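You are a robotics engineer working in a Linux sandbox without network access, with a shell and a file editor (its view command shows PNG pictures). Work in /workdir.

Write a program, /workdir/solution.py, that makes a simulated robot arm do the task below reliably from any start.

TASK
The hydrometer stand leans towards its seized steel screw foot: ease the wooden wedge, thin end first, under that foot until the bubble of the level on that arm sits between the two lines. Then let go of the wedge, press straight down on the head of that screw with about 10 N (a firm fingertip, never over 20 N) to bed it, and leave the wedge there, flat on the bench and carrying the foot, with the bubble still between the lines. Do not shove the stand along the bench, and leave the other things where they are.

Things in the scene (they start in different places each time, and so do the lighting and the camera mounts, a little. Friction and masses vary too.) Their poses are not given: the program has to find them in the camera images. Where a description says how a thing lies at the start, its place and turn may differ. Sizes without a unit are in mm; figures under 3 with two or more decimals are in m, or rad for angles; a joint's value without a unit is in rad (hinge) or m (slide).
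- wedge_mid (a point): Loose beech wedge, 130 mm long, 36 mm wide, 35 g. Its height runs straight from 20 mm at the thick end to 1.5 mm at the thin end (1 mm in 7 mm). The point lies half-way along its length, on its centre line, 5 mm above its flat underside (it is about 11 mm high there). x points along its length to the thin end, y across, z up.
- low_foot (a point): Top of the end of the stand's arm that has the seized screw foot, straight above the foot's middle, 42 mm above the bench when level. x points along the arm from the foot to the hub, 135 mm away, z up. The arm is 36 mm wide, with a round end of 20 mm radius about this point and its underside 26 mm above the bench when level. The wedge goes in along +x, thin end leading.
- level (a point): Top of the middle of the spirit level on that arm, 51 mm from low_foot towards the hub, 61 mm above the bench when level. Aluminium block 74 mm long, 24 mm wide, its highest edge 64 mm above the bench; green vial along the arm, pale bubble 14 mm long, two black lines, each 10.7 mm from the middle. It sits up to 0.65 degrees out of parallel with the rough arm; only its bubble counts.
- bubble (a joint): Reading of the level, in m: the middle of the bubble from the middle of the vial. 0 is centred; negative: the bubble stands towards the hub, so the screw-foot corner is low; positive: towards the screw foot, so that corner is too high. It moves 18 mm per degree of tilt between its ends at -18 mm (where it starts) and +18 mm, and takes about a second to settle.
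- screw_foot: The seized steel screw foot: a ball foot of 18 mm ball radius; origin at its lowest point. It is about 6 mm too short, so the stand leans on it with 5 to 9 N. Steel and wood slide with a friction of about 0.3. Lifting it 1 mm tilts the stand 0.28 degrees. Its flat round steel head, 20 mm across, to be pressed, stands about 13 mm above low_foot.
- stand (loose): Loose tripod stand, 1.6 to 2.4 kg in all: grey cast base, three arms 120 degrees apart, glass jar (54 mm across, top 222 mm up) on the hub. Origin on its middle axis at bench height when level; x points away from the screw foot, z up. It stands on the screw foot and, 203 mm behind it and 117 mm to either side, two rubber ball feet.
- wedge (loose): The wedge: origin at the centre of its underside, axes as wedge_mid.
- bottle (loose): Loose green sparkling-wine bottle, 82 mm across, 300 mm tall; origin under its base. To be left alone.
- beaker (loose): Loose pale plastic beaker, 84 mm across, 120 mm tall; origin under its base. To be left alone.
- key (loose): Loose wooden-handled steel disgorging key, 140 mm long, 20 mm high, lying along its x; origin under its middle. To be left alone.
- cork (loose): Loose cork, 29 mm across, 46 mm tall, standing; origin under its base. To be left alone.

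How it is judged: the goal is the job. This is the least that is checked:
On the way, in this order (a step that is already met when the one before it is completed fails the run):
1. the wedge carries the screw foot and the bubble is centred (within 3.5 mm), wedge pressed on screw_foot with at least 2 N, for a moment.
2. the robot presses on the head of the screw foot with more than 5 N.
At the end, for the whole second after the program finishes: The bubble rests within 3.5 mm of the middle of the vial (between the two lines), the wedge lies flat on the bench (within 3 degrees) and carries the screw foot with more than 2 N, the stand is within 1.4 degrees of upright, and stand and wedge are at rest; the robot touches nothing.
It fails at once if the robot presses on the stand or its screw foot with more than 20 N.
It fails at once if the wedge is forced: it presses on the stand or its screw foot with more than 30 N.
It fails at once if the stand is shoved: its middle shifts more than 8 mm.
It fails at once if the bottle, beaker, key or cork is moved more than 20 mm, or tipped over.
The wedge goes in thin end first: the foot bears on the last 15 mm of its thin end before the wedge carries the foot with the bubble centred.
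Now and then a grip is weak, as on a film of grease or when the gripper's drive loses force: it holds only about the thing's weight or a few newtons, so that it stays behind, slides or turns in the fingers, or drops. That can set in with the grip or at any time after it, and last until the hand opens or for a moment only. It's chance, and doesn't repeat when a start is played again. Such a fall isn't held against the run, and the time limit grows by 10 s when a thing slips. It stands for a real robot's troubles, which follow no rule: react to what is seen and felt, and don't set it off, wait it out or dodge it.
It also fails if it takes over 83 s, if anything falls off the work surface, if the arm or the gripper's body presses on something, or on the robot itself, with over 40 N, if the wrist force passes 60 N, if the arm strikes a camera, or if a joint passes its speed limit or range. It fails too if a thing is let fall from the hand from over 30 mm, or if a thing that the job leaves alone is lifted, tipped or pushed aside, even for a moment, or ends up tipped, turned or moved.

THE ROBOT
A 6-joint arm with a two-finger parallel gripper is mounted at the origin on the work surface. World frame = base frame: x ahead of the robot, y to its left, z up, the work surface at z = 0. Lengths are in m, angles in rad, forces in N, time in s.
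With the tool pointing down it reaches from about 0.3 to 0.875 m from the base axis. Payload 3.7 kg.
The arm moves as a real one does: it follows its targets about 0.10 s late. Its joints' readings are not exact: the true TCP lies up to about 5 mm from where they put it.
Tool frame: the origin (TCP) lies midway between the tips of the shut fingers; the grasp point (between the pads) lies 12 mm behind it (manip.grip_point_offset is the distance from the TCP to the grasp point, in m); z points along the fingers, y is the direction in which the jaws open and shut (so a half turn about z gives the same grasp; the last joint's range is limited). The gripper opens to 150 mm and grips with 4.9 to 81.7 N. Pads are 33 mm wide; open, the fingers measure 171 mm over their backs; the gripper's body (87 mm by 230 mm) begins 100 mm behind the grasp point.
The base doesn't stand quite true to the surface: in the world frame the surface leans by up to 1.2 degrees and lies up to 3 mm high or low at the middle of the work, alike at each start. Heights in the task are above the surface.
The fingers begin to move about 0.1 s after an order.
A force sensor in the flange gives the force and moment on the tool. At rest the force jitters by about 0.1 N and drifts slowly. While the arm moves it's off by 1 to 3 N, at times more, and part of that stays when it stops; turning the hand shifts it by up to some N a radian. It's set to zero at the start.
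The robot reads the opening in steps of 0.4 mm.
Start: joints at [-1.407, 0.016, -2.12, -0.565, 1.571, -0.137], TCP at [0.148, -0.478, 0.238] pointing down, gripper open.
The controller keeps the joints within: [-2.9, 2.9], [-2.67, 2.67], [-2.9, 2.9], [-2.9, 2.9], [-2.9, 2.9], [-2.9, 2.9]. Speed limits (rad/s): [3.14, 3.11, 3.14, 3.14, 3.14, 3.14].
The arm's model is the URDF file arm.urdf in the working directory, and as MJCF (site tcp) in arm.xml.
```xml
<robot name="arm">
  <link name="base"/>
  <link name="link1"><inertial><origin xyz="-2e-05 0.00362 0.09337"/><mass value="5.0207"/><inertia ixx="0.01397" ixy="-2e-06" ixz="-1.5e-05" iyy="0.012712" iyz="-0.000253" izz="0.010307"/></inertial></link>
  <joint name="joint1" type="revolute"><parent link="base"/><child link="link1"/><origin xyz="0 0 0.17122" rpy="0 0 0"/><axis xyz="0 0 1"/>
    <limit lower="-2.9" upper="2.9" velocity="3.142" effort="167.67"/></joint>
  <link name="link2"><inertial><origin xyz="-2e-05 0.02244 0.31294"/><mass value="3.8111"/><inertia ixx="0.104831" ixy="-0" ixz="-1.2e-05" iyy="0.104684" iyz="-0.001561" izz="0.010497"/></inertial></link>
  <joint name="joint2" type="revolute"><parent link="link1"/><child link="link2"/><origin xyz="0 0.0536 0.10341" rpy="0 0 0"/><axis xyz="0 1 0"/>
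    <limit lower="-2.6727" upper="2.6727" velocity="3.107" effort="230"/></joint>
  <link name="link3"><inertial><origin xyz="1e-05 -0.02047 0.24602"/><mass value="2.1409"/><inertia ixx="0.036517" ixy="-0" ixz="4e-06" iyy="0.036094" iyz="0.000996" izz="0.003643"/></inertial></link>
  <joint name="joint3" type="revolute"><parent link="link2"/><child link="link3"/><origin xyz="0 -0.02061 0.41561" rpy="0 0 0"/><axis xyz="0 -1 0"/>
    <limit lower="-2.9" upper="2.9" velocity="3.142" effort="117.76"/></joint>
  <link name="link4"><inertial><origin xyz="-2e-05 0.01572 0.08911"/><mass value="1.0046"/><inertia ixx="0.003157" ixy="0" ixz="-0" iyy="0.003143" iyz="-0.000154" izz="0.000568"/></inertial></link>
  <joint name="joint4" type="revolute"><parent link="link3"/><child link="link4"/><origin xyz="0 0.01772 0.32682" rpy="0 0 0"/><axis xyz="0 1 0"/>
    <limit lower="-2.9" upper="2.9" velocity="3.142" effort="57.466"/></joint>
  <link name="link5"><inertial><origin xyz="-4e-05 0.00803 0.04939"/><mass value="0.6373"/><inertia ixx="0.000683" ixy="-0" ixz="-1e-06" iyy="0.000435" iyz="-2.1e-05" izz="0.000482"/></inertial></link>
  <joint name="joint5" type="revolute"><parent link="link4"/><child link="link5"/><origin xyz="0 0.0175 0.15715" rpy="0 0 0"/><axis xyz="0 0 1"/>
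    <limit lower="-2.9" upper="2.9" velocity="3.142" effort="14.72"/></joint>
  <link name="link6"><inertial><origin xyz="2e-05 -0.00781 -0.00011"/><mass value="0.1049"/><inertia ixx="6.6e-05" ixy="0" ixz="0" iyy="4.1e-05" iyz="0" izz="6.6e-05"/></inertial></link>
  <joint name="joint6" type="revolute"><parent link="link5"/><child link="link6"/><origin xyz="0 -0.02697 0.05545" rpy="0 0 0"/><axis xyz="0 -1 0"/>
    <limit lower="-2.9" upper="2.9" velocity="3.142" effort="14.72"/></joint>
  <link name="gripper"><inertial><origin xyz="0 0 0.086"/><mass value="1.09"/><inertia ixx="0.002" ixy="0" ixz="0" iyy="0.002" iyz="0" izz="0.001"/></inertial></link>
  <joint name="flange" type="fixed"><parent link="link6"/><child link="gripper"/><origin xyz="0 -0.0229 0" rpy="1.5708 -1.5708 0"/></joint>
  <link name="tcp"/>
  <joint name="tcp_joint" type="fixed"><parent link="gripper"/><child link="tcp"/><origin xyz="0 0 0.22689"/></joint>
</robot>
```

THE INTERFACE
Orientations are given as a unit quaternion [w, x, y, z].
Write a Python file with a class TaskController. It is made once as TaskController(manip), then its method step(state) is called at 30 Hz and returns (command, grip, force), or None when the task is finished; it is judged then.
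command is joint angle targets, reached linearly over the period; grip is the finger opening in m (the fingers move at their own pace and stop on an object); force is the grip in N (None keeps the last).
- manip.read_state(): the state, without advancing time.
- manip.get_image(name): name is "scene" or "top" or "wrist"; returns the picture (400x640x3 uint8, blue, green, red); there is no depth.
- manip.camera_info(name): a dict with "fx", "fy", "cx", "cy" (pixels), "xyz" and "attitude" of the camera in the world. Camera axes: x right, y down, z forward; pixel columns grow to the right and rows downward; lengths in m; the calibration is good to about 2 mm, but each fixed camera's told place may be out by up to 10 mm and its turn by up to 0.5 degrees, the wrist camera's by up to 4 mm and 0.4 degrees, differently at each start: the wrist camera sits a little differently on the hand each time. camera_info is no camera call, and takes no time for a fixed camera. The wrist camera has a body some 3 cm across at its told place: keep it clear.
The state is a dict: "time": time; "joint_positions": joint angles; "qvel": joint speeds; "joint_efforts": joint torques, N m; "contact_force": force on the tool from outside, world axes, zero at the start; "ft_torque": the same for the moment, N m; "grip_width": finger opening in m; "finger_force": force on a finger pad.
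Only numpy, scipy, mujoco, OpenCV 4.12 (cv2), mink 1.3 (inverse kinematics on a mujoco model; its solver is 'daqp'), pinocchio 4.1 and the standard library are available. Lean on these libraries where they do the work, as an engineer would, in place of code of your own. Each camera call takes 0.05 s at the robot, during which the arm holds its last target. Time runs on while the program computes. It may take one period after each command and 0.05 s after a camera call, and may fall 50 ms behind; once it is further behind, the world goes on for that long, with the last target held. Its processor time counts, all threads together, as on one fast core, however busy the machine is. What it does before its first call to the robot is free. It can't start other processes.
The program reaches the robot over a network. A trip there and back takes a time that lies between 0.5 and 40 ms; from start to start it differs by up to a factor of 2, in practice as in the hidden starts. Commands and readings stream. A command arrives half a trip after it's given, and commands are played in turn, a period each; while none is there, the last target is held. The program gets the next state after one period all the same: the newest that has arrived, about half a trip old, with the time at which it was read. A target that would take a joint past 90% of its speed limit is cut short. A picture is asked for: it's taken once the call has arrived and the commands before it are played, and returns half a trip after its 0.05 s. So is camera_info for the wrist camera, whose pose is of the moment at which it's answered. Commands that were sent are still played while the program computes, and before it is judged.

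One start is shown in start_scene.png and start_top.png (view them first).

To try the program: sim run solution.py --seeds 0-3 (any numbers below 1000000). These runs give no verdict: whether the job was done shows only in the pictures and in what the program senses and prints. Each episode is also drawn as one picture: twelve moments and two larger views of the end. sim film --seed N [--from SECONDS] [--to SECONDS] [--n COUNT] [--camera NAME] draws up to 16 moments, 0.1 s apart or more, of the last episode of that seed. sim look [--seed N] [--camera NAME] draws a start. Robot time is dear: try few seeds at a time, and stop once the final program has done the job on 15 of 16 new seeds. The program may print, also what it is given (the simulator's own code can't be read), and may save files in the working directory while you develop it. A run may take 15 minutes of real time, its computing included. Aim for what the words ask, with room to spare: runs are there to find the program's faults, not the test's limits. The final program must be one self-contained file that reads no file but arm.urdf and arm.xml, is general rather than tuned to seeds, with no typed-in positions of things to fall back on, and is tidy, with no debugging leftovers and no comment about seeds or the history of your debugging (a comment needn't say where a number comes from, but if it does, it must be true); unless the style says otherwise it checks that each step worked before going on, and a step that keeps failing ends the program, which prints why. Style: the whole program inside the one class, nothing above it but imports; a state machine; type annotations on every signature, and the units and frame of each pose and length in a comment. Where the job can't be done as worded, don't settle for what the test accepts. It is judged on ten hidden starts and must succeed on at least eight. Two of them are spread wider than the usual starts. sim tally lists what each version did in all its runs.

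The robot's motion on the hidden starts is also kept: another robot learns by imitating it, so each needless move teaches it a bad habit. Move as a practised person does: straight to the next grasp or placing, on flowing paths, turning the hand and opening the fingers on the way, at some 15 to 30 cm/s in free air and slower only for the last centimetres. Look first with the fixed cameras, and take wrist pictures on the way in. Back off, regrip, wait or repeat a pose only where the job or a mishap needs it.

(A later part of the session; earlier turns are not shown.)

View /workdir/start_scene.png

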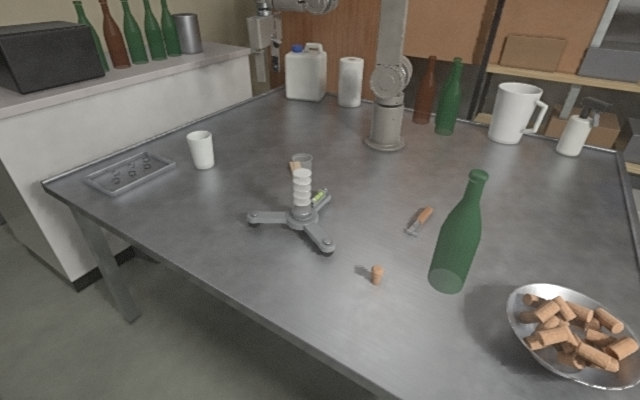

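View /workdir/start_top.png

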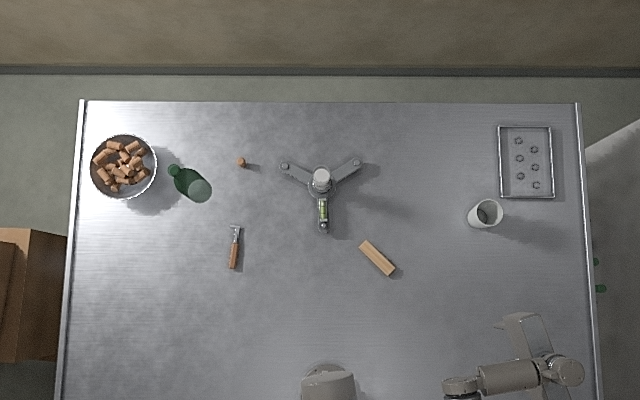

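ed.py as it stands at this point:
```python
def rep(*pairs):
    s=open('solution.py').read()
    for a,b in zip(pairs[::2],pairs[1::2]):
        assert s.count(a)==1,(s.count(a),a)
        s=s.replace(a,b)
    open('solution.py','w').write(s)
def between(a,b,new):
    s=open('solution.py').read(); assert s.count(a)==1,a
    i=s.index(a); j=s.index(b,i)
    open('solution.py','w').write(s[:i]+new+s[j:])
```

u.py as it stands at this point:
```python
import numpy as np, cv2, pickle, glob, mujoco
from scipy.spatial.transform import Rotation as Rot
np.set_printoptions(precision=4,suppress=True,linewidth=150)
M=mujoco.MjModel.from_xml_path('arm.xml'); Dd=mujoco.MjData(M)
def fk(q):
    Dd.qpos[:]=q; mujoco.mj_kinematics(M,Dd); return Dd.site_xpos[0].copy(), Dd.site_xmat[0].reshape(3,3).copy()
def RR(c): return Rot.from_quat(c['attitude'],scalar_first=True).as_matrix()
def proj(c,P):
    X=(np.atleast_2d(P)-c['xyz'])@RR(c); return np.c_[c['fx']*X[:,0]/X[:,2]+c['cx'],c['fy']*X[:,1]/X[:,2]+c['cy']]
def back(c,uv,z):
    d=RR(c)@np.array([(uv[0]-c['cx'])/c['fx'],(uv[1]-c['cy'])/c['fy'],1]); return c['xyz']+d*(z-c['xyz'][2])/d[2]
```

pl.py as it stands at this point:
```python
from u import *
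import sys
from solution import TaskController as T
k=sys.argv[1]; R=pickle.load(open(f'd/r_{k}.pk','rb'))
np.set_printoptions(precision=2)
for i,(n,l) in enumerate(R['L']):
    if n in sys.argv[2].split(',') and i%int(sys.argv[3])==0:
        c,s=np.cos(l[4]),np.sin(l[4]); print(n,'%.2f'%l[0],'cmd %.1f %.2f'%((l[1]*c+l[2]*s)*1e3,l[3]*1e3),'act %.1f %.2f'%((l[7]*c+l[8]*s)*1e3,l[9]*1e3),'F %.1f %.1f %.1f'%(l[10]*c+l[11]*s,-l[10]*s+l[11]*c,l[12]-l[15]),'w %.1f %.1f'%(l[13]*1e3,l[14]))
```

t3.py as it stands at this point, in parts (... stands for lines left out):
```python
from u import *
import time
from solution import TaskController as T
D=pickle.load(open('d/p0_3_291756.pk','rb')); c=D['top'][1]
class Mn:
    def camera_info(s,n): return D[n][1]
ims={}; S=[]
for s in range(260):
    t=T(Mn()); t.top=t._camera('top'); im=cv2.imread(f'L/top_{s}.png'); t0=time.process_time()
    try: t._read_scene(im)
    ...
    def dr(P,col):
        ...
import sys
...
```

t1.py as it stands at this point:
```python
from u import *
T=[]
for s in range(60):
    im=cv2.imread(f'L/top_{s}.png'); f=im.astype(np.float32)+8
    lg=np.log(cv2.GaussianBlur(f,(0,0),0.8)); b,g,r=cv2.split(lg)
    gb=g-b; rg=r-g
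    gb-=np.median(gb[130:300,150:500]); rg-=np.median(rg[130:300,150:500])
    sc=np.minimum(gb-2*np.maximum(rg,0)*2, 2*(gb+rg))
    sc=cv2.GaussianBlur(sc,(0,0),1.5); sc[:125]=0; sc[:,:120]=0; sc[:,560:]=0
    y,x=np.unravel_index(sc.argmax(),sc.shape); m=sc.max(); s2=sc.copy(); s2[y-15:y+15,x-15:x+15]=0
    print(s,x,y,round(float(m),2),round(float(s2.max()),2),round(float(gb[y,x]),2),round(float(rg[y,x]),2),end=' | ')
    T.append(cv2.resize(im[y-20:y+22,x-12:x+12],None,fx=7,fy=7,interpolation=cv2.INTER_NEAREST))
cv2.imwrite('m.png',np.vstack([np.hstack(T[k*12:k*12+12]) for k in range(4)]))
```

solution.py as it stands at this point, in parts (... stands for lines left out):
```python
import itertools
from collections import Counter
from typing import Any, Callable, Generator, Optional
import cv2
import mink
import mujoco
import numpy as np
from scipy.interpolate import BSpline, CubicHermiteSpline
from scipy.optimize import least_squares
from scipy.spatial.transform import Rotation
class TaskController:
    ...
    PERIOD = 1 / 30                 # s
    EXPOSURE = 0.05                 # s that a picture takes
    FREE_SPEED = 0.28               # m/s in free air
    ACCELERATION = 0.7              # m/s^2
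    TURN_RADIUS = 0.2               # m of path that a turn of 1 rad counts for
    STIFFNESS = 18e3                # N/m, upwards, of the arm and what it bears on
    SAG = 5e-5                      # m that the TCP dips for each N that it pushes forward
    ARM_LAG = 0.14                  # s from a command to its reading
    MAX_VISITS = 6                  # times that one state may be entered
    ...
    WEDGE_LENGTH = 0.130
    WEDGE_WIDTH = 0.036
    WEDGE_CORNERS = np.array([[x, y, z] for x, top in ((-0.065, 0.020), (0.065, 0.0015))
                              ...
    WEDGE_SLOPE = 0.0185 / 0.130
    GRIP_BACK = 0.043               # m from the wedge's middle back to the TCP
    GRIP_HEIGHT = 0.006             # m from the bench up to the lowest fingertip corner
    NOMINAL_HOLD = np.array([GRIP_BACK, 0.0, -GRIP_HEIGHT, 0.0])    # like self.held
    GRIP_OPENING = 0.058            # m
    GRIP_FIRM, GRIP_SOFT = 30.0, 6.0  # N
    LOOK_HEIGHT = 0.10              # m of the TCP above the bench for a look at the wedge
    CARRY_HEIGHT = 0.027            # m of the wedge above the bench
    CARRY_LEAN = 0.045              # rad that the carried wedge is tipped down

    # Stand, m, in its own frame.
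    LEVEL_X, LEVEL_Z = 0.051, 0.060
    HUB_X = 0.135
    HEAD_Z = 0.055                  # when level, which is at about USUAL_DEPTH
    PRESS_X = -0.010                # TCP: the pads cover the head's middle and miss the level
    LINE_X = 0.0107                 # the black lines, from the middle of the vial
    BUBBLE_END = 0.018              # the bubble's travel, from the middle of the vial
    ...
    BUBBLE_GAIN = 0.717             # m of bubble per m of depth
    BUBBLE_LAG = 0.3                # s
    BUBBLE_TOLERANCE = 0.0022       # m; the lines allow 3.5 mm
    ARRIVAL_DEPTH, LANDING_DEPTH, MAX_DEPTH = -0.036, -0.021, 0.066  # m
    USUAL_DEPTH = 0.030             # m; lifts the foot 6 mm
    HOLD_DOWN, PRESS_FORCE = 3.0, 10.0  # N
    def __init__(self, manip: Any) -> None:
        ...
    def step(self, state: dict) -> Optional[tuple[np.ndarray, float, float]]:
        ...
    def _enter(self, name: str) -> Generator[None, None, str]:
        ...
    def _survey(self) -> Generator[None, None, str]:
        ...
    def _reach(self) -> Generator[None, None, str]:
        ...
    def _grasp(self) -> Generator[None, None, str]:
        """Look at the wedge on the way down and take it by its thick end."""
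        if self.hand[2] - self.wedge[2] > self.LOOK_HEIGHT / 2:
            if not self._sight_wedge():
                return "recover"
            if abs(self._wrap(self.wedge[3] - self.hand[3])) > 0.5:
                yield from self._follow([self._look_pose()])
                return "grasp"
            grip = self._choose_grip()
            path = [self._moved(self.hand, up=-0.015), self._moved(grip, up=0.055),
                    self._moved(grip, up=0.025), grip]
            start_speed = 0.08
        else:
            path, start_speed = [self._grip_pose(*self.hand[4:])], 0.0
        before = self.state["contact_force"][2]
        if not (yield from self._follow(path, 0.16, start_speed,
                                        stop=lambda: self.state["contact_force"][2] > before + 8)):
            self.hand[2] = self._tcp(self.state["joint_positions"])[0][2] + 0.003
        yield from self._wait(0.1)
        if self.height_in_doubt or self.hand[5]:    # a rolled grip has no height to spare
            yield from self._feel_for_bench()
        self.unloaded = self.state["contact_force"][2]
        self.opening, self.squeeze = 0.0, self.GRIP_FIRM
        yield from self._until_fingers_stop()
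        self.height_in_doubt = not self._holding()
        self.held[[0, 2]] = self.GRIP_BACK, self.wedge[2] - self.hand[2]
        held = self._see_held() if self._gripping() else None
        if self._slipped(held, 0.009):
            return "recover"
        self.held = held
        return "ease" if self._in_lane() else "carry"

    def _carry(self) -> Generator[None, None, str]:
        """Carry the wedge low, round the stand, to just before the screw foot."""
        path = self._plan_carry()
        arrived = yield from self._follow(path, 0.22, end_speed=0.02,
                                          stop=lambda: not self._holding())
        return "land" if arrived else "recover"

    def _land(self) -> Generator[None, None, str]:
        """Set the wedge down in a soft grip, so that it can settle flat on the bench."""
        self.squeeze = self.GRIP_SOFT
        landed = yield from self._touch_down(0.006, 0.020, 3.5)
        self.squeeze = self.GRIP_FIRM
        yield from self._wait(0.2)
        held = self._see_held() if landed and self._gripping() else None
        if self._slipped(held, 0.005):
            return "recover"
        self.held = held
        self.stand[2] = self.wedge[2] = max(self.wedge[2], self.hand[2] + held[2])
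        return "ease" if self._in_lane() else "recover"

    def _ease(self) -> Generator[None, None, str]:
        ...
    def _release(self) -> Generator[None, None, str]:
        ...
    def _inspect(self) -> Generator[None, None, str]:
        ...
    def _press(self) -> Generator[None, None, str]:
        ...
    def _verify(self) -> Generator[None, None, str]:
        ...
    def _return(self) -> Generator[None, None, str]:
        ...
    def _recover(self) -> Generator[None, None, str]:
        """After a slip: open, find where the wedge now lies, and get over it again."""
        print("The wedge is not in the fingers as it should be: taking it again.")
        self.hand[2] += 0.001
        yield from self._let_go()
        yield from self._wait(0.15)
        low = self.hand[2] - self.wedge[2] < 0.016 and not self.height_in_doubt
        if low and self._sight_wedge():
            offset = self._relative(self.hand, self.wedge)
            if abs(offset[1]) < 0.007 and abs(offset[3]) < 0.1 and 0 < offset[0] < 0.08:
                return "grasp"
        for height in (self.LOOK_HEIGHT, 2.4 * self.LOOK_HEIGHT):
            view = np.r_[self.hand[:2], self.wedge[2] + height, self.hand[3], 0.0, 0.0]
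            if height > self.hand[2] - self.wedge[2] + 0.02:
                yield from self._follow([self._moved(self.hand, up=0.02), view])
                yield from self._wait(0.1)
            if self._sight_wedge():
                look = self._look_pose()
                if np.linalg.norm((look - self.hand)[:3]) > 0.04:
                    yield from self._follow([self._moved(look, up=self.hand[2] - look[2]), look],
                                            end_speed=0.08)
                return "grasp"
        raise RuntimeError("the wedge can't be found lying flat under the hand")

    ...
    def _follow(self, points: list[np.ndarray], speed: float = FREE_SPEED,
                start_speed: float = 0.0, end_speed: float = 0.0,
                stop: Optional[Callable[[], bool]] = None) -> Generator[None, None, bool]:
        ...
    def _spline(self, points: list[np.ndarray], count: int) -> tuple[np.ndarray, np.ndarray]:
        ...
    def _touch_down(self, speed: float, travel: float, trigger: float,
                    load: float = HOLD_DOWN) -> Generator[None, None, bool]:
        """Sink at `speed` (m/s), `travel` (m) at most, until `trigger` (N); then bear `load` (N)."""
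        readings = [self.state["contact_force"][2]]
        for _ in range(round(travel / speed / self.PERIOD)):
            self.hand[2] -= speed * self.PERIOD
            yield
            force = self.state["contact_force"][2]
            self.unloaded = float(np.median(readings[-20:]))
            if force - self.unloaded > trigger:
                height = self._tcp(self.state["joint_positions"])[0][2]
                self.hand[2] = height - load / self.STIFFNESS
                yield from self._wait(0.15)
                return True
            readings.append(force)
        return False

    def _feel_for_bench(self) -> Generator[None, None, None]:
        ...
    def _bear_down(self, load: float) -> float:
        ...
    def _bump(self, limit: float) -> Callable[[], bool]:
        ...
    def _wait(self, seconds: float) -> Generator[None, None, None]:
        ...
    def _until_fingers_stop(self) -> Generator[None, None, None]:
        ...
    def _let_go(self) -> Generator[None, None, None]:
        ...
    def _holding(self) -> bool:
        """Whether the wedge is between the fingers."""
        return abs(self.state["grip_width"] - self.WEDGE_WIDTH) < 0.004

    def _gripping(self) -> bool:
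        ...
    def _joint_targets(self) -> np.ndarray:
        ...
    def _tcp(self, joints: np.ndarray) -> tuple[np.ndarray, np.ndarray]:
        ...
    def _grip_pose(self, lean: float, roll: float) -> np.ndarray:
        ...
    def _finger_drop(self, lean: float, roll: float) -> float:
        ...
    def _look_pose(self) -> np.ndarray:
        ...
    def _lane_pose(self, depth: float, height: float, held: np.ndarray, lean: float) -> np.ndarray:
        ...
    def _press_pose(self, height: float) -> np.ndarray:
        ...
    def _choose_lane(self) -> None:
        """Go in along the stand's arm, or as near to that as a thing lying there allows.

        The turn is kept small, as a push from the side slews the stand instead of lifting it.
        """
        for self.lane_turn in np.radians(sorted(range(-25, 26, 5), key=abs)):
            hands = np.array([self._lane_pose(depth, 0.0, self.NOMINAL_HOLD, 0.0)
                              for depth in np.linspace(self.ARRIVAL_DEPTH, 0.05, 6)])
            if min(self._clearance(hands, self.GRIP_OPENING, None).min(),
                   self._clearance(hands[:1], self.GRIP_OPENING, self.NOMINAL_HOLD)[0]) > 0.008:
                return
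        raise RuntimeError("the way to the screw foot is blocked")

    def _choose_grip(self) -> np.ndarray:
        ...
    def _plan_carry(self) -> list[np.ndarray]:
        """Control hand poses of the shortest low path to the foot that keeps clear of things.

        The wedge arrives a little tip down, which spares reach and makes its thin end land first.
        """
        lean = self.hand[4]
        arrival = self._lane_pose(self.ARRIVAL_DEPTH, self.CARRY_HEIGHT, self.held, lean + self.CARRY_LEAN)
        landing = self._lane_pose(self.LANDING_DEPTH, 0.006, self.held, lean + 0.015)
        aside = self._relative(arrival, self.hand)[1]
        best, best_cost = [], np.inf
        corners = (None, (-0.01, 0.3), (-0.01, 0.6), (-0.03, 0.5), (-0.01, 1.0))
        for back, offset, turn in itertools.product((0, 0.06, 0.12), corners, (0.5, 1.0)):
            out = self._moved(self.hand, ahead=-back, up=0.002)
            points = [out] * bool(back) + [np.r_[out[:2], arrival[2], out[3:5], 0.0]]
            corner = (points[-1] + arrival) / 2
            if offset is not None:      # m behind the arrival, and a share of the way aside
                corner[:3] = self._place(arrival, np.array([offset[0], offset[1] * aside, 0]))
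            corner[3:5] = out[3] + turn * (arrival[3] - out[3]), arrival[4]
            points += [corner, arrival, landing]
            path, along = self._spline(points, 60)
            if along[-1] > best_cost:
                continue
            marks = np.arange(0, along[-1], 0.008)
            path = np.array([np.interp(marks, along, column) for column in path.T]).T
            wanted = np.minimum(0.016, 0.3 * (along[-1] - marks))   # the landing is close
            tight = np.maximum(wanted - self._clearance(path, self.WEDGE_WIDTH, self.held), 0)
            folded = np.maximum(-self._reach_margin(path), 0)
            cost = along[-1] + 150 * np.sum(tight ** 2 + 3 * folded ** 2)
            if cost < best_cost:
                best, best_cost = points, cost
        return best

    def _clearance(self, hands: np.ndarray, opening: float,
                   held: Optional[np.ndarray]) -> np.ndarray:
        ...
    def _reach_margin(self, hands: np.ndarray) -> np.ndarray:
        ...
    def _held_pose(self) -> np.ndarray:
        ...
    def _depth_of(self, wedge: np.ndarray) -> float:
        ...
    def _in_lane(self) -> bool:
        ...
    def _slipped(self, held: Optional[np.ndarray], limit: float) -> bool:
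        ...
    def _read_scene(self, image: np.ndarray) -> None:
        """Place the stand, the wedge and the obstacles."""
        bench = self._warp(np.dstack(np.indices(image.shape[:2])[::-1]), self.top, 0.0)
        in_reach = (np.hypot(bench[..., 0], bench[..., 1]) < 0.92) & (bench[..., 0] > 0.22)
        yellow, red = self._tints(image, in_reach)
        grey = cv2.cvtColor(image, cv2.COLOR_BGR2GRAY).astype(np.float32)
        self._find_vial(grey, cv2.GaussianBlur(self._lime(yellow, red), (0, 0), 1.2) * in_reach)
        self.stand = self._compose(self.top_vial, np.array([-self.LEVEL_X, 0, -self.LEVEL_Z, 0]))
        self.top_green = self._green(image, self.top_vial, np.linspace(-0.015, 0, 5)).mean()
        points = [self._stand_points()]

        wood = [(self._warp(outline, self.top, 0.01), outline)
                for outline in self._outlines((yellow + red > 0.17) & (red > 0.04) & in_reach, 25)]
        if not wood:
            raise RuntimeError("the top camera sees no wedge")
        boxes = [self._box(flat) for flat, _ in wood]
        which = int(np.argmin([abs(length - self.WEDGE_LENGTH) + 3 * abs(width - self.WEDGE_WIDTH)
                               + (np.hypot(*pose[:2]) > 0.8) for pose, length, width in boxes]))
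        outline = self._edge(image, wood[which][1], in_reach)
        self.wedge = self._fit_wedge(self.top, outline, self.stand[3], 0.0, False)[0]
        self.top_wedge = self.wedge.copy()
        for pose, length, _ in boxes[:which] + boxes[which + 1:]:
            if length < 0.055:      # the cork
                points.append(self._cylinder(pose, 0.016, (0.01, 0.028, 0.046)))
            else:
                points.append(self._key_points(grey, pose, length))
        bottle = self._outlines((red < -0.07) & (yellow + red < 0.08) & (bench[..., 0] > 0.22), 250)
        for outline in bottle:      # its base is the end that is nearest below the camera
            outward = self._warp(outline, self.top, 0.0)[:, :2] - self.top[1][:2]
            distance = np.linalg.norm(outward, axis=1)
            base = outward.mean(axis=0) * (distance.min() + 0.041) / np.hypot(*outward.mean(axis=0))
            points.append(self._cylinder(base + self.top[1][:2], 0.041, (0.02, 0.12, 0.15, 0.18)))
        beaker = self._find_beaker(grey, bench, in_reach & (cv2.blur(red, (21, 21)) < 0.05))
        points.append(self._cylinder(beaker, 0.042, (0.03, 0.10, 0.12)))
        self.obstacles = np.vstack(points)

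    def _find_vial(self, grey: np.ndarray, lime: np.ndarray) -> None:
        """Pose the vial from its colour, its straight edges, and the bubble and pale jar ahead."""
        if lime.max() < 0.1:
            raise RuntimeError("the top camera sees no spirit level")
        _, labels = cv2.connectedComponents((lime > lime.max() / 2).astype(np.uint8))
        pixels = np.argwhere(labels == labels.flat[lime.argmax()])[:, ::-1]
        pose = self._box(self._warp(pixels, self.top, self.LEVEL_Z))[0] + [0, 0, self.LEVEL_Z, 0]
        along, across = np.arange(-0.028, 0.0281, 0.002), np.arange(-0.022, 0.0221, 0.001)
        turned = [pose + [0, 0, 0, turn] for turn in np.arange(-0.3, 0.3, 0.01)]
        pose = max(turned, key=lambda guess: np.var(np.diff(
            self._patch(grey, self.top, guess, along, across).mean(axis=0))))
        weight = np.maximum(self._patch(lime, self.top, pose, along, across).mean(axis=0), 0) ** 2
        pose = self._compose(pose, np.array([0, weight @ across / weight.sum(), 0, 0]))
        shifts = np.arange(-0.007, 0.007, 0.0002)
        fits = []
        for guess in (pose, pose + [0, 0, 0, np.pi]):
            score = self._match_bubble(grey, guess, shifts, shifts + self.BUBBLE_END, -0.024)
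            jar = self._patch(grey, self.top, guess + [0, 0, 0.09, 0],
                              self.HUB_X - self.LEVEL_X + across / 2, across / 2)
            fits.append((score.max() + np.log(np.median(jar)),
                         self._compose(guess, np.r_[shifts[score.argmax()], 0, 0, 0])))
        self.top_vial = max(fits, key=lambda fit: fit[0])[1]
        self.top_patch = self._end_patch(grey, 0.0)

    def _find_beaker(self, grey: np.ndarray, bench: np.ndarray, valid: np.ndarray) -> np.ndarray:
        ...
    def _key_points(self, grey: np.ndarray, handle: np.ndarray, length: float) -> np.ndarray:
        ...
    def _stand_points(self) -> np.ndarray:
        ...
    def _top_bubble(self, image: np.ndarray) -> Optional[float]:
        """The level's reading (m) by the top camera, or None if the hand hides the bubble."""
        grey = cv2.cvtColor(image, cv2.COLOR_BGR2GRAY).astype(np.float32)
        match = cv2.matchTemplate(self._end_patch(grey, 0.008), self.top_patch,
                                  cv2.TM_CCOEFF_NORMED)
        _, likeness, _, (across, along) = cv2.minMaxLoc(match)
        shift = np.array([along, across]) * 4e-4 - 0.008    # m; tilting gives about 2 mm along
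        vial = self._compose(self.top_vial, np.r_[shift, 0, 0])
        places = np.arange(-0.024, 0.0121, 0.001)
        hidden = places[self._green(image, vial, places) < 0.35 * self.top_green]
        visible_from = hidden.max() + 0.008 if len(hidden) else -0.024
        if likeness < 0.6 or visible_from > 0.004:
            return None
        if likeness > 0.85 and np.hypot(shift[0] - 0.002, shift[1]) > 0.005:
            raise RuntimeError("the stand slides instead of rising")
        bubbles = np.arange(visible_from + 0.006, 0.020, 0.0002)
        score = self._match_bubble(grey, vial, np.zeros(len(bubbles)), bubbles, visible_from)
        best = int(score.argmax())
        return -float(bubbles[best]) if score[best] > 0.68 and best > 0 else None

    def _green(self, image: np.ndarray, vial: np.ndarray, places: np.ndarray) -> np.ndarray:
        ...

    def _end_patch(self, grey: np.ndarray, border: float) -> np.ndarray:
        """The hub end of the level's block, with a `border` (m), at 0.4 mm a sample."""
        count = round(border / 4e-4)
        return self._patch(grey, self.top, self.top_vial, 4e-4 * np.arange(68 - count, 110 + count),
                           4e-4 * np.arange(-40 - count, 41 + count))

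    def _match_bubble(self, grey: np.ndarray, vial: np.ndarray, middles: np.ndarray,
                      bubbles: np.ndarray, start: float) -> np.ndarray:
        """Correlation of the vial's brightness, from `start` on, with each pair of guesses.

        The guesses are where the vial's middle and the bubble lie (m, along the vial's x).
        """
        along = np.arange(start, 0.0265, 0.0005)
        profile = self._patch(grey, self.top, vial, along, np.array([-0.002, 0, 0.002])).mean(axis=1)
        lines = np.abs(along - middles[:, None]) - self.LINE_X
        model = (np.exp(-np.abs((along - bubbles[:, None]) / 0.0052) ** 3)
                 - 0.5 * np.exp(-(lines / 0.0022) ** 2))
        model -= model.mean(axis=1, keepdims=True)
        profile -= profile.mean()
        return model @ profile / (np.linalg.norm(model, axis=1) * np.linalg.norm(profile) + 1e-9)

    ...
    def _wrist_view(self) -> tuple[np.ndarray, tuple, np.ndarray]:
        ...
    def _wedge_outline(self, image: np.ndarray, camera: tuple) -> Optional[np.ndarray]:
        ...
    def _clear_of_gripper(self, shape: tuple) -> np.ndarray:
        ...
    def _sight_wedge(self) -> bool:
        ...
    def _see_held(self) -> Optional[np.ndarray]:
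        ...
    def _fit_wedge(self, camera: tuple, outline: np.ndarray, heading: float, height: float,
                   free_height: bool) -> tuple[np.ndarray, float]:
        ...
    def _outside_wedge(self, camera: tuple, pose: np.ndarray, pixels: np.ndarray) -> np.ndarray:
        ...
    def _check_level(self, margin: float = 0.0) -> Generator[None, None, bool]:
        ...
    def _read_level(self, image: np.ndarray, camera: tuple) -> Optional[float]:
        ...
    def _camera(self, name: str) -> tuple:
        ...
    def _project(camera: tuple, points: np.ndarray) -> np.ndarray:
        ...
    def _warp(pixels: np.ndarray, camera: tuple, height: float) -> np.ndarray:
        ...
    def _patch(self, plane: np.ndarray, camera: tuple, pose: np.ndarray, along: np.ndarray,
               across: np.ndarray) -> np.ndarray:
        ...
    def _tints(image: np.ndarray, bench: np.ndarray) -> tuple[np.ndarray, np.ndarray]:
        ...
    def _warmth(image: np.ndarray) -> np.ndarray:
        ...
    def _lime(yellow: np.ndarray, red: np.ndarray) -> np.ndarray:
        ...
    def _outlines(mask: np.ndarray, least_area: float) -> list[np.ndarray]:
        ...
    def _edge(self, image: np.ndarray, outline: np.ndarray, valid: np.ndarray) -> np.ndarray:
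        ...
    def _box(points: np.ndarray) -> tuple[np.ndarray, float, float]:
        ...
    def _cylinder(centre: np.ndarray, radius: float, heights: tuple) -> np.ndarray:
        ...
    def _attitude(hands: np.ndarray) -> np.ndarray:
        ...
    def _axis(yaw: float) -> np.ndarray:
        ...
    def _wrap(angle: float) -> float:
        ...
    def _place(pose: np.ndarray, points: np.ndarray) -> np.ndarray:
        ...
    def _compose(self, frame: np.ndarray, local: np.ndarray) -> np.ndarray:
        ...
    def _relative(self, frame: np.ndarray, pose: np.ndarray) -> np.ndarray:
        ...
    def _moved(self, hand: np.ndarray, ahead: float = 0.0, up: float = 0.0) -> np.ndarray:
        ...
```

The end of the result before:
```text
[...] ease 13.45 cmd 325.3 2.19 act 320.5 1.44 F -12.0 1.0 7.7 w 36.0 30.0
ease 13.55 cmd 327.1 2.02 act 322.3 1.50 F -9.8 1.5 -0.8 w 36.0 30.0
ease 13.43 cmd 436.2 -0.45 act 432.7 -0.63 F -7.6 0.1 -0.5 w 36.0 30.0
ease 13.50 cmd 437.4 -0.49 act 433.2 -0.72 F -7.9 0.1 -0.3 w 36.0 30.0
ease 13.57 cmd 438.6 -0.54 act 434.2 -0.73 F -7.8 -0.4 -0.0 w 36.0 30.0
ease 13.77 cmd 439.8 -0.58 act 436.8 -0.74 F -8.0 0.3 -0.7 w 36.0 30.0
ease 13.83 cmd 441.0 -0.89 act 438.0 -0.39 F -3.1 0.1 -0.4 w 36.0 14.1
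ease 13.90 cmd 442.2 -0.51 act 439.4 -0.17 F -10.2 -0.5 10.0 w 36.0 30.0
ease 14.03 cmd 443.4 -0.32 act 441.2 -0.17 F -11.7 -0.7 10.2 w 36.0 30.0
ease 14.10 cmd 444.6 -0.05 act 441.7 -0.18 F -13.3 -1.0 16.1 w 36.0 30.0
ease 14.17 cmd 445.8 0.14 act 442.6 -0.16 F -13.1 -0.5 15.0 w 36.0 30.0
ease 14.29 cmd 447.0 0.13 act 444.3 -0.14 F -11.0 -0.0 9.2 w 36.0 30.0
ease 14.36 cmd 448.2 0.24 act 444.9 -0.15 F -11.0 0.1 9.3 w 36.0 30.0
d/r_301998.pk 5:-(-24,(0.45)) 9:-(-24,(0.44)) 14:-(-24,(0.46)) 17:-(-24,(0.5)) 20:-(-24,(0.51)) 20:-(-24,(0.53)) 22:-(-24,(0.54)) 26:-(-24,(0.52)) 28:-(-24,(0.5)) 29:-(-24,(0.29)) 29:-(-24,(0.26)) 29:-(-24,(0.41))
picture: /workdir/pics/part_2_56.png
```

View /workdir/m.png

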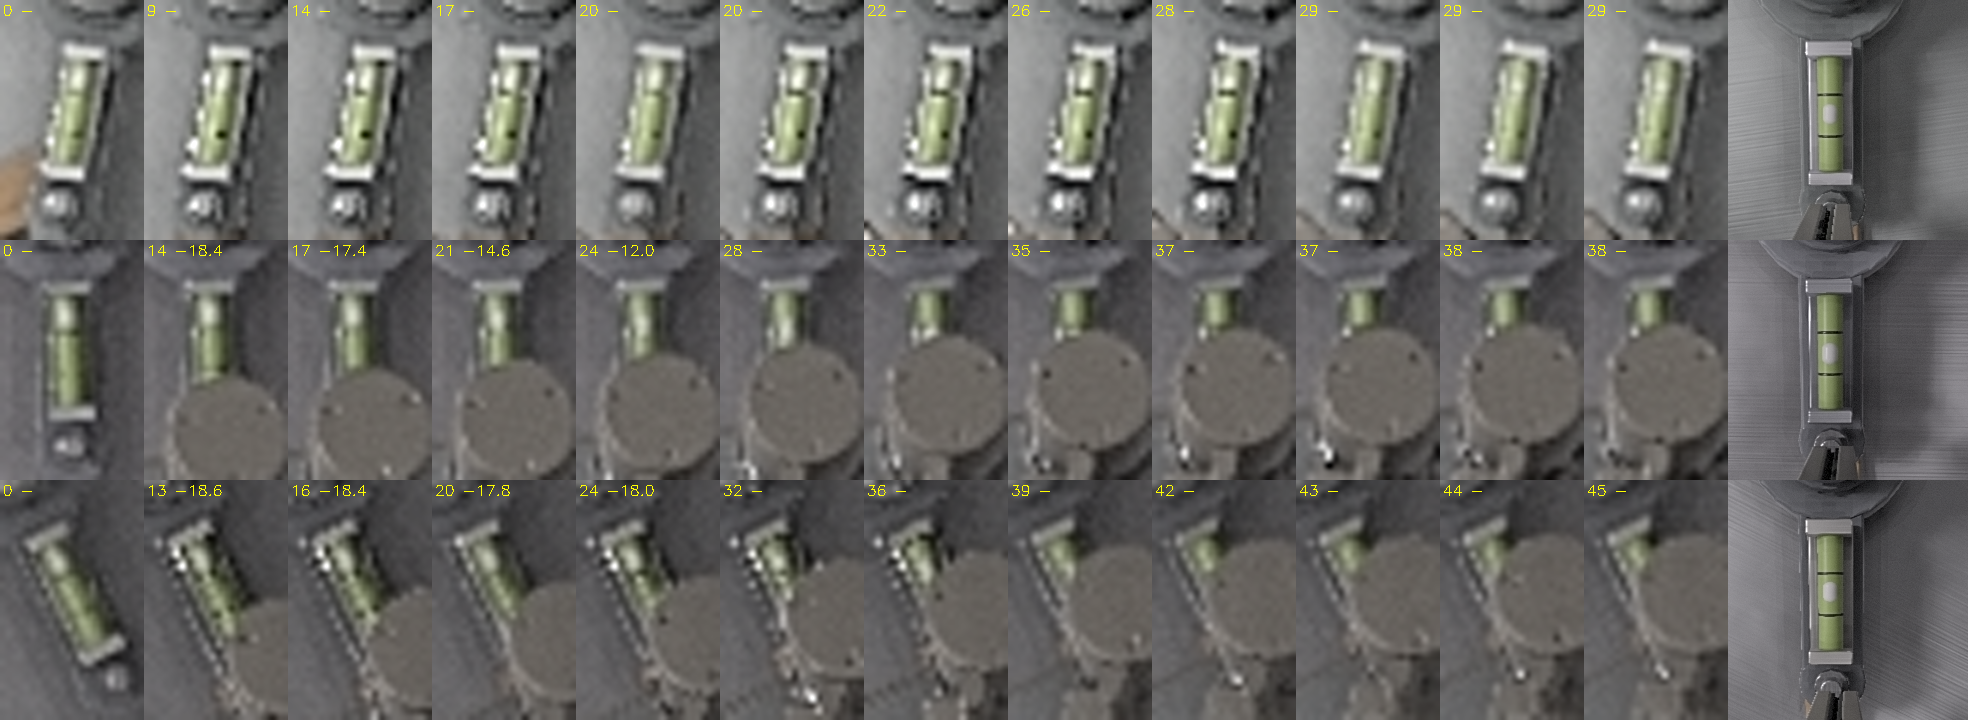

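```bash
cd /workdir; cat > e11.py <<'E'
from ed import *
rep('''        places = np.arange(-0.024, 0.0121, 0.001)
        hidden = places[self._green(image, vial, places) < 0.35 * self.top_green]
''','''        places = np.arange(-0.024, 0.0241, 0.001)
        green = self._green(image, vial, places)
        hidden = places[(green < 0.4 * max(green.max(), 0.7 * self.top_green)) & (places < 0.012)]
''','visible_from > 0.004','visible_from > 0.005','range(-25, 26, 5)','range(-15, 16, 5)',
'np.median(readings[-20:])','np.median(readings[:21])','(0.006, 0.020, 3.5)','(0.006, 0.020, 5.0)')
E
python3 e11.py; cat > t8.py <<'E'
from u import *
from solution import TaskController as T
D=pickle.load(open('d/p0_3_291756.pk','rb')); c=D['top'][1]
class Mn:
    def camera_info(s,n): return D[n][1]
for nm,w in (('grey',(.114,.587,.299)),('blue',(1,0,0)),('b-.4g',(1,-.4,0)),('b-.6g',(1,-.6,0))):
  class U(T):
    def _read_scene(s,im): s.im=im; super()._read_scene(im)
    def _top_bubble(s,im): s.im=im; s.i=np.nan; return super()._top_bubble(im)
    def _match_bubble(s,g,v,m,b,st):
        r=super()._match_bubble((s.im@np.array(w)).astype(np.float32),v,m,b,st); s.i=r.max(); return r
  S=[]
  for s in range(260):
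    t=U(Mn()); t.top=t._camera('top'); im=cv2.imread(f'L/top_{s}.png'); t._read_scene(im); t._top_bubble(im); S.append(t.i)
  print(nm,'start',np.percentile(S,[0,1,5,50]),np.argsort(S)[:4])
  for f in sorted(glob.glob('d/r_*')):
    R=pickle.load(open(f,'rb')); t=U(None); t.top=R['top']; P=[p for p in R['P'] if p['n']=='top']; t._read_scene(P[0]['im']); o=[]
    for p in P[1:]:
        try: b=t._top_bubble(p['im']); o.append((p['depth'],np.nan if b is None else b,t.i))
        except RuntimeError: pass
    o=np.array(o).reshape(-1,3); ok=o[:,1]>-.015
    if ok.any() or '301998' in f: print('  ',f[4:10],'n',ok.sum(),'minscore %.2f'%np.nanmin(o[:,2]),np.round((o[ok,0]-o[ok,1]/.717)*1e3,1))
E
python3 t8.py
```

```text
grey start [0.4927 0.5486 0.756  0.9228] [209 199 258  69]
   269101 n 7 minscore 0.91 [40.2 39.1 40.4 40.3 37.4 37.9 36.3]
   270958 n 10 minscore 0.84 [44.5 44.7 45.2 46.4 47.1 45.5 45.8 44.4 43.7 42.6]
   274200 n 6 minscore 0.70 [20.2 20.  17.5 17.5 17.3 16.4]
   280876 n 2 minscore 0.57 [41.3 41. ]
   281239 n 8 minscore 0.90 [38.8 38.5 39.5 39.  38.3 38.2 37.4 37.4]
   283925 n 8 minscore 0.73 [30.7 32.8 32.7 33.1 32.7 30.4 29.7 28.7]
   291756 n 6 minscore 0.84 [25.6 26.1 26.9 24.4 23.7 22.7]
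   296488 n 7 minscore 0.76 [37.7 38.1 38.2 36.1 36.4 36.6 34.6]
   301998 n 0 minscore 0.27 []
   302432 n 7 minscore 0.93 [47.4 48.8 47.3 46.7 45.6 44.7 44.1]
   306575 n 10 minscore 0.87 [36.5 36.8 36.5 37.7 37.  37.3 36.3 36.1 34.8 34.7]
   317474 n 1 minscore 0.76 [20.2]
blue start [0.752  0.835  0.9104 0.9703] [209  69 241 258]
   269101 n 7 minscore 0.97 [40.2 39.3 40.6 40.6 38.2 38.4 36.9]
   270958 n 10 minscore 0.93 [44.5 45.  45.4 46.4 47.3 46.  46.1 44.7 43.7 42.6]
   274200 n 6 minscore 0.80 [20.2 20.3 18.  17.8 17.6 16.4]
   280876 n 1 minscore 0.78 [41.5]
   281239 n 8 minscore 0.94 [38.8 38.8 39.8 39.3 38.9 38.8 37.9 37.6]
   283925 n 8 minscore 0.83 [31.  33.1 33.  33.4 33.5 31.  30.  29. ]
   291756 n 6 minscore 0.94 [25.9 26.4 27.4 25.3 24.3 23. ]
   296488 n 7 minscore 0.89 [37.7 38.1 38.5 36.9 36.7 36.9 35.4]
   301998 n 3 minscore 0.60 [47.6 46.3 45.9]
   302432 n 7 minscore 0.95 [48.  49.  48.5 47.  45.9 45.  44.4]
   306575 n 10 minscore 0.92 [36.8 37.1 36.8 38.  37.3 37.6 36.3 36.1 34.8 34.7]
   317474 n 1 minscore 0.81 [19.9]
b-.4g start [0.871  0.9145 0.939  0.9699] [118 155 241  69]
   269101 n 7 minscore 0.96 [39.9 39.3 40.6 40.9 38.8 38.4 36.9]
   270958 n 10 minscore 0.94 [44.5 45.  45.4 46.6 47.6 46.3 46.4 44.7 43.7 42.6]
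   274200 n 6 minscore 0.86 [20.5 20.3 18.3 17.8 17.6 16.7]
   280876 n 1 minscore 0.88 [41.8]
   281239 n 8 minscore 0.95 [39.1 39.1 40.1 39.8 39.4 39.  38.2 37.9]
   283925 n 8 minscore 0.85 [31.  33.1 33.  33.4 33.5 31.  30.  29. ]
   291756 n 6 minscore 0.95 [26.1 26.6 27.7 25.8 24.5 23.6]
   296488 n 7 minscore 0.91 [37.4 38.1 38.5 37.2 37.  36.9 35.4]
   301998 n 3 minscore 0.71 [47.6 46.3 45.9]
   302432 n 7 minscore 0.93 [48.  49.  48.7 47.  45.6 44.7 44.1]
   306575 n 10 minscore 0.90 [37.1 37.3 37.3 38.3 37.8 38.1 36.9 36.4 35.  34.9]
   317474 n 1 minscore 0.80 [19.6]
b-.6g start [0.8572 0.9087 0.9212 0.9521] [118 155  49 149]
   269101 n 7 minscore 0.94 [39.6 39.3 40.6 40.9 39.1 38.7 36.9]
   270958 n 10 minscore 0.91 [44.5 45.  45.7 46.6 47.6 46.9 46.6 44.7 43.7 42.9]
   274200 n 6 minscore 0.90 [20.5 20.6 18.6 18.1 17.8 16.7]
   280876 n 1 minscore 0.88 [41.8]
   281239 n 8 minscore 0.93 [39.1 39.1 40.1 40.1 40.  39.6 38.5 38.2]
   283925 n 8 minscore 0.88 [31.3 33.3 33.3 33.4 34.3 31.5 30.5 29.3]
   291756 n 6 minscore 0.94 [26.1 26.6 27.7 26.1 24.8 23.6]
   296488 n 7 minscore 0.92 [37.4 38.1 39.4 37.7 38.1 37.1 35.7]
   301998 n 3 minscore 0.79 [47.9 46.6 46.2]
   302432 n 7 minscore 0.90 [48.  49.  49.  47.5 45.9 45.  44.4]
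   306575 n 10 minscore 0.89 [37.1 37.3 37.3 38.3 38.1 38.4 36.9 36.4 35.  34.9]
   317474 n 1 minscore 0.77 [18.8]
```

```bash
cd /workdir; cat > e12.py <<'E'
from ed import *
rep('''        self._find_vial(grey, cv2.GaussianBlur(self._lime(yellow, red), (0, 0), 1.2) * in_reach)
''','''        lime = cv2.GaussianBlur(self._lime(yellow, red), (0, 0), 1.2) * in_reach
        self._find_vial(image, grey, lime)
''','def _find_vial(self, grey: np.ndarray, lime','def _find_vial(self, image: np.ndarray, grey: np.ndarray, lime',
'self._match_bubble(grey, guess,','self._match_bubble(image, guess,','self._match_bubble(grey, vial,','self._match_bubble(image, vial,',
'def _match_bubble(self, grey:','def _match_bubble(self, image:',"vial's brightness, from","vial's paleness, from",
'''        profile = self._patch(grey, self.top, vial, along, np.array([-0.002, 0, 0.002])).mean(axis=1)
''','''        pale = image[..., 0] - np.float32(0.4) * image[..., 1]
        profile = self._patch(pale, self.top, vial, along, np.array([-0.002, 0, 0.002])).mean(axis=1)
''','score[best] > 0.68','score[best] > 0.7')
E
python3 e12.py
cat > inj.py <<'E'


Dev = TaskController
class TaskController(Dev):
    t0=None; over=False
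    def step(s,st):
        if MODE=='C' and s.t0 and not s.over: st=dict(st,finger_force=30.)
        r=super().step(st)
        if r is None: return r
        q,g,f=r; t=st['time']
        if s.t0 is None and (s.name=='carry' if MODE!='C' else s.name=='ease' and s._depth_of(s.wedge)>.012): s.t0=t
        if s.t0 and not s.over:
            if g>0: s.over=True
            elif {'A':1.0<t-s.t0<1.3,'B':t-s.t0<.7,'C':True,'D':.8<t-s.t0<.87,'E':1.5<t-s.t0<1.8}[MODE]: g=.0375
        return q,g,f
E
cat > inj.sh <<'E'
(cat solution.py devtail.py; echo "MODE='$1'"; cat inj.py) > devinj.py; sim run devinj.py --seeds $2 | grep -v '^1 run'
E
sh inj.sh A 7; sh inj.sh B 8; sh inj.sh C 9; sh inj.sh D 10; sh inj.sh E 11
```

```text
seed 7: ran (23.2 s, 0.1 s of it while the program computed)
  peaks (forces smoothed over 0.04 s; joint_speed as a share of its limit): {'wrist_N': 51.37, 'joint_speed': 0.5}
  printed:
    carry hand [ 0.4927  0.2169  0.0021 -0.492   0.      0.    ] held [ 0.0438 -0.0002 -0.006   0.    ] wz -0.0039
    The wedge is not in the fingers as it should be: taking it again.
    carry hand [ 0.3286  0.146   0.0021 -0.1174  0.      0.    ] held [ 0.0436 -0.0006 -0.006   0.    ] wz -0.0039
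    ease hand [ 0.3389  0.1222  0.0023 -0.1845  0.015   0.    ] held [ 0.0434 -0.0003 -0.006   0.    ] wz -0.0037
    level 0.5 stand fix [  2.9   3.   -0.  -16.2] depth 20.8 aside 2.8
    level -0.2 stand fix [-0.1 -0.8  0.  13.6] depth 20.8 aside 2.0
    Done: the wedge carries the foot, the screw is bedded and the bubble is centred.
    reach@0.2 grasp@3.5 H0.8 carry@4.9 land@6.4 recover@6.8 grasp@8.2 H0.6 carry@9.6 land@10.3 H-0.2 ease@11.7 H0.0 (5:-17.6) (9:-13.8) H0.0 (12:-10.8) (16:-9.2) (19:-5.8) H0.0 (21:-3.8) (23:-2.2) (23:-1.2) (24:-0.4) H0.0 release@16.4 inspect@17.6 press@17.6 verify@21.8
    grasp Fz [-0.8  2.9] dFxy 2.5; carry Fz [-1.3  2.3] dFxy 2.5; land Fz [-1.5 55.7] dFxy 17.9; ease Fz [0.  9.4] dFxy 12.0; press Fz [-2.1 10.2] dFxy 5.5; headerr -2.0 shove -0.1 id 265062
seed 7 drawn, picture: /workdir/pics/film_27_7.png
seed 8: ran (25.72 s, 0.1 s of it while the program computed)
  peaks (forces smoothed over 0.04 s; joint_speed as a share of its limit): {'wrist_N': 18.38, 'joint_speed': 0.33}
  printed:
    carry hand [ 0.4018 -0.2281  0.0018  0.0011  0.      0.    ] held [ 0.042  -0.0002 -0.006   0.    ] wz -0.0042
    The wedge is not in the fingers as it should be: taking it again.
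    carry hand [ 0.4018 -0.2229  0.0018 -0.0612  0.      0.    ] held [ 0.042  -0.0001 -0.006   0.    ] wz -0.0042
    The wedge is not in the fingers as it should be: taking it again.
    ease hand [0.3571 0.0527 0.002  0.559  0.015  0.    ] held [ 0.0432 -0.0001 -0.0062  0.    ] wz -0.0042
    level 1.9 stand fix [-0.5 -1.7  0.  -1.2] depth 40.2 aside -1.3
    level 1.4 stand fix [-0.1 -0.   0.  -2.4] depth 40.3 aside -1.3
    Done: the wedge carries the foot, the screw is bedded and the bubble is centred.
    reach@0.2 grasp@2.3 H-1.0 carry@3.7 recover@4.6 grasp@6.8 H-1.0 carry@8.1 land@10.0 recover@12.4 grasp@12.8 H0.2 ease@13.4 H0.0 (7:-17.6) H0.0 (11:-19.2) (14:-18.8) (18:-18.4) H-0.2 (21:-16.0) (25:-14.8) H0.0 (32:-8.4) (36:-5.8) H0.0 (38:-3.2) (39:-1.0) (39:-0.2) (40:0.6) H0.0 release@19.2 inspect@20.3 press@20.3 verify@24.4
    grasp Fz [-1.7  9.8] dFxy 2.8; carry Fz [-1.8  1.4] dFxy 3.3; land Fz [-0.5  9.5] dFxy 1.7; ease Fz [-0.4 17.3] dFxy 8.4; press Fz [-1.9 10. ] dFxy 5.5; headerr -1.5 shove -0.1 id 303049
seed 8 drawn, picture: /workdir/pics/film_28_8.png
seed 9: ran (20.49 s, 0.09 s of it while the program computed)
  peaks (forces smoothed over 0.04 s; joint_speed as a share of its limit): {'wrist_N': 18.12, 'joint_speed': 0.35}
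  printed:
    carry hand [ 0.4862 -0.2981  0.002  -0.8305  0.      0.    ] held [ 0.0418 -0.0032 -0.006   0.    ] wz -0.004
    ease hand [0.3649 0.0351 0.0011 0.1585 0.015  0.    ] held [ 0.042  -0.0032 -0.006   0.    ] wz -0.004
    The wedge is not in the fingers as it should be: taking it again.
    ease hand [0.399  0.0415 0.0023 0.1503 0.015  0.    ] held [ 0.043  -0.0034 -0.0062  0.    ] wz -0.004
    level -0.4 stand fix [ 1.6 -2.8  0.   9.3] depth 20.0 aside -2.2
    level -0.9 stand fix [-0.1  0.4  0.  -2.9] depth 20.0 aside -1.8
    Done: the wedge carries the foot, the screw is bedded and the bubble is centred.
    reach@0.2 grasp@2.2 H-1.2 carry@3.6 land@5.9 H0.2 ease@7.5 H0.0 (6:-17.0) H0.0 (13:-9.2) (18:-5.0) H-4.8 recover@10.7 grasp@11.1 H0.0 ease@11.8 (15:-5.4) (15:-4.0) (17:-3.6) (19:-4.0) (19:-2.8) (20:-1.8) (21:-1.4) (22:-1.2) H0.0 release@13.9 inspect@15.1 press@15.1 verify@19.1
    grasp Fz [-1.3  2.3] dFxy 3.4; carry Fz [-1.6  1.4] dFxy 2.9; land Fz [-0.6  6.8] dFxy 2.1; ease Fz [-0.7 16.3] dFxy 9.6; press Fz [-1.6  9.8] dFxy 5.4; headerr -1.2 shove 0.4 id 284000
seed 9 drawn, picture: /workdir/pics/film_29_9.png
seed 10: ran (24.57 s, 0.1 s of it while the program computed)
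  peaks (forces smoothed over 0.04 s; joint_speed as a share of its limit): {'wrist_N': 12.64, 'joint_speed': 0.33}
  printed:
    carry hand [ 0.3733  0.2258  0.0058 -0.5031  0.      0.    ] held [ 0.0442  0.0009 -0.006   0.    ] wz -0.0002
    The wedge is not in the fingers as it should be: taking it again.
    carry hand [ 0.3791  0.0837  0.0058 -0.3223  0.      0.    ] held [ 0.0462  0.001  -0.006   0.    ] wz -0.0002
    ease hand [ 0.3975 -0.0084  0.0064 -0.25    0.015   0.    ] held [ 0.0464  0.0011 -0.006   0.    ] wz 0.0004
    level 0.5 stand fix [ 2.1  1.6 -0.   7.3] depth 46.7 aside 1.5
    level -0.2 stand fix [-0.3  0.2  0.  -3. ] depth 47.0 aside 1.7
    Done: the wedge carries the foot, the screw is bedded and the bubble is centred.
    reach@0.2 grasp@3.4 H1.2 carry@4.8 recover@5.9 grasp@7.1 H3.2 carry@8.6 land@9.5 H0.2 ease@10.9 H0.0 (6:-19.0) H0.0 (13:-18.4) (16:-18.8) H0.0 (20:-18.8) (24:-19.0) (27:-18.6) H0.0 (31:-16.4) (34:-13.2) H0.0 (42:-8.8) (45:-5.4) H0.0 (48:-2.4) (49:-0.8) H0.0 release@17.0 inspect@18.1 press@18.1 verify@23.2
    grasp Fz [-1.7  2.3] dFxy 2.2; carry Fz [-2.6  2.8] dFxy 2.4; land Fz [-1.   5.9] dFxy 2.1; ease Fz [-3.4 11.6] dFxy 10.8; press Fz [-1.4 10. ] dFxy 5.9; headerr -5.3 shove 0.2 id 308159
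seed 10 drawn, picture: /workdir/pics/film_30_10.png
seed 11: ran (17.41 s, 0.09 s of it while the program computed)
  peaks (forces smoothed over 0.04 s; joint_speed as a share of its limit): {'wrist_N': 9.83, 'joint_speed': 0.32}
  printed:
    carry hand [ 0.4298  0.1867 -0.0007 -0.0138  0.0349  0.    ] held [ 0.0436 -0.0031 -0.0066  0.    ] wz -0.0073
    ease hand [ 0.3448  0.0778  0.0023 -0.6156  0.0499  0.    ] held [ 0.0444 -0.0031 -0.0066  0.    ] wz -0.0042
    level 0.1 stand fix [-1.3  2.9 -0.   6.2] depth 18.8 aside 3.0
    level -0.2 stand fix [-0.1  0.5  0.  -3.4] depth 19.0 aside 3.5
    Done: the wedge carries the foot, the screw is bedded and the bubble is centred.
    reach@0.2 grasp@3.4 H0.6 carry@4.8 land@6.1 H0.8 ease@7.1 H0.0 (7:-10.8) H0.0 (11:-8.4) (13:-6.0) (16:-3.6) (17:-1.4) (18:0.4) H0.0 release@10.9 inspect@12.2 press@12.2 verify@16.0
    grasp Fz [-1.   2.8] dFxy 1.5; carry Fz [-1.4  5.1] dFxy 2.6; land Fz [-1.   6.3] dFxy 2.0; ease Fz [0.2 7.9] dFxy 8.8; press Fz [-1.9 10.4] dFxy 4.5; headerr -1.2 shove 0.6 id 275819
seed 11 drawn, picture: /workdir/pics/film_31_11.png
```

```bash
cd /workdir; python3 pl.py 303049 land,recover,grasp 5 | awk '$2>9.9 && $2<13.3'; cat > e13.py <<'E'
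from ed import *
between('        lean = self.hand[4]\n','            out = self._moved','''        lean = self.hand[4]
        landing = self._lane_pose(self.LANDING_DEPTH, 0.005, self.held, lean + 0.015)
        aside = self._relative(landing, self.hand)[1]
        best, best_cost = [], np.inf
        corners = (None, (-0.01, 0.3), (-0.01, 0.6), (-0.03, 0.5), (-0.01, 1.0))
        for height, back, offset, turn in itertools.product(
                self.CARRY_HEIGHTS, (0, 0.06, 0.12), corners, (0.5, 1.0)):
            arrival = self._lane_pose(self.ARRIVAL_DEPTH, height, self.held, lean + self.CARRY_LEAN)
''')
rep('''    CARRY_HEIGHT = 0.027            # m of the wedge above the bench
''','''    CARRY_HEIGHTS = (0.013, 0.028)  # m of the wedge above the bench; the second clears the key
''',
'''            if along[-1] > best_cost:
                continue
''','''            cost = along[-1] + 8 * height
            if cost > best_cost:
                continue
''','cost = along[-1] + 150 *','cost += 150 *',
'''        arrived = yield from self._follow(path, 0.22, end_speed=0.02,
                                          stop=lambda: not self._holding())
        return "land" if arrived else "recover"
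''','''        if (yield from self._follow(path, 0.22, end_speed=0.02, stop=lambda: not self._holding())):
            return "land"
        self.hand[2] += 0.008       # keep the fingers off the fallen wedge
        return "recover"
''',
'''        """Whether the wedge is between the fingers."""
        return abs(self.state["grip_width"] - self.WEDGE_WIDTH) < 0.004
''','''        """Whether the wedge is between the fingers and they bear on it."""
        return (abs(self.state["grip_width"] - self.WEDGE_WIDTH) < 0.004
                and self.state["finger_force"] > 1.0)
''',
'self.height_in_doubt = not self._holding()','self.height_in_doubt = self.state["grip_width"] < self.WEDGE_WIDTH / 2     # shut above it',
'''        low = self.hand[2] - self.wedge[2] < 0.016 and''','''        low = self.hand[2] - self.wedge[2] < 0.03 and''')
E
python3 e13.py; OMP_NUM_THREADS=1 python3 t3.py 183 219 21 | grep -E '^(t2|len|reach|ccl|[0-9])'
```

```text
land 9.98 cmd 329.8 7.59 act 327.3 12.61 F 6.1 -1.9 -0.3 w 36.0 30.0
land 10.15 cmd 329.8 6.59 act 328.9 7.26 F 6.1 -1.6 -0.1 w 36.0 6.0
land 10.32 cmd 329.8 5.59 act 330.2 7.39 F 6.4 -1.7 -0.0 w 36.0 6.0
land 10.48 cmd 329.8 4.59 act 330.0 5.93 F 6.3 -1.4 -0.3 w 36.0 6.0
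land 10.65 cmd 329.8 3.59 act 329.9 4.58 F 6.3 -1.2 0.9 w 36.0 6.0
land 10.82 cmd 329.8 2.59 act 329.9 3.46 F 6.4 -1.3 0.1 w 36.0 6.0
land 10.98 cmd 329.8 1.59 act 330.0 2.49 F 6.4 -1.1 1.2 w 36.0 6.0
land 11.15 cmd 329.8 0.59 act 330.1 1.48 F 6.6 -0.5 0.8 w 36.0 6.0
land 11.32 cmd 329.8 -0.41 act 330.1 0.47 F 6.8 -1.3 0.9 w 36.0 6.0
land 11.48 cmd 329.8 -1.41 act 330.0 -0.55 F 6.5 -1.5 0.2 w 36.0 6.0
land 11.65 cmd 329.8 -2.41 act 329.8 -1.60 F 6.6 -1.9 0.3 w 36.0 6.0
land 11.82 cmd 329.8 -3.41 act 329.8 -2.61 F 6.2 -1.8 1.0 w 36.0 6.0
land 11.98 cmd 329.8 -4.41 act 329.8 -3.60 F 6.4 -1.7 1.3 w 36.0 6.0
land 12.15 cmd 329.8 -4.15 act 330.2 -4.06 F 5.1 -1.0 9.5 w 36.0 7.6
land 12.32 cmd 329.8 -4.15 act 330.2 -4.03 F 6.3 -1.3 5.5 w 36.0 6.1
recover 12.48 cmd 329.8 -3.15 act 330.2 -4.01 F 6.4 -1.8 6.1 w 36.0 6.4
recover 12.65 cmd 329.8 -3.15 act 329.7 -3.46 F 6.3 -1.5 0.5 w 51.1 0.0
grasp 12.88 cmd 330.5 0.76 act 330.2 -3.34 F 6.6 -1.4 0.2 w 58.0 0.0
grasp 13.05 cmd 330.7 2.04 act 330.3 1.11 F 6.0 -1.6 -0.4 w 58.0 0.0
grasp 13.22 cmd 330.7 2.04 act 330.9 2.94 F 6.5 -0.7 -1.1 w 56.9 0.0
183 the way to the screw foot is blocked
219 the way to the screw foot is blocked
t2 [0.0084 0.0086 0.0089 0.0111 0.0238 0.0382 0.1757] [168.  44. 106. 190. 182. 186.] [0.0084 0.0084 0.0085 0.0085 0.0085 0.0086]
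ccl [-0.0018  0.0049  0.0081  0.0119  0.0178  0.0239  0.0262] [179. 128.  74.  47.  45. 259.] [-0.0018 -0.0005  0.0039  0.0043  0.0047  0.0048]
reach [0.0007 0.0034 0.0063 0.0443 0.0995 0.1332 0.1522] [188. 128. 213.  86. 140. 204.] [0.0007 0.0024 0.003  0.003  0.0032 0.0033]
len [0.0721 0.13   0.1968 0.314  0.435  0.5294 0.6091] [102. 217. 249. 168. 106.  46.] [0.0721 0.096  0.0962 0.0962 0.1028 0.1293]
```

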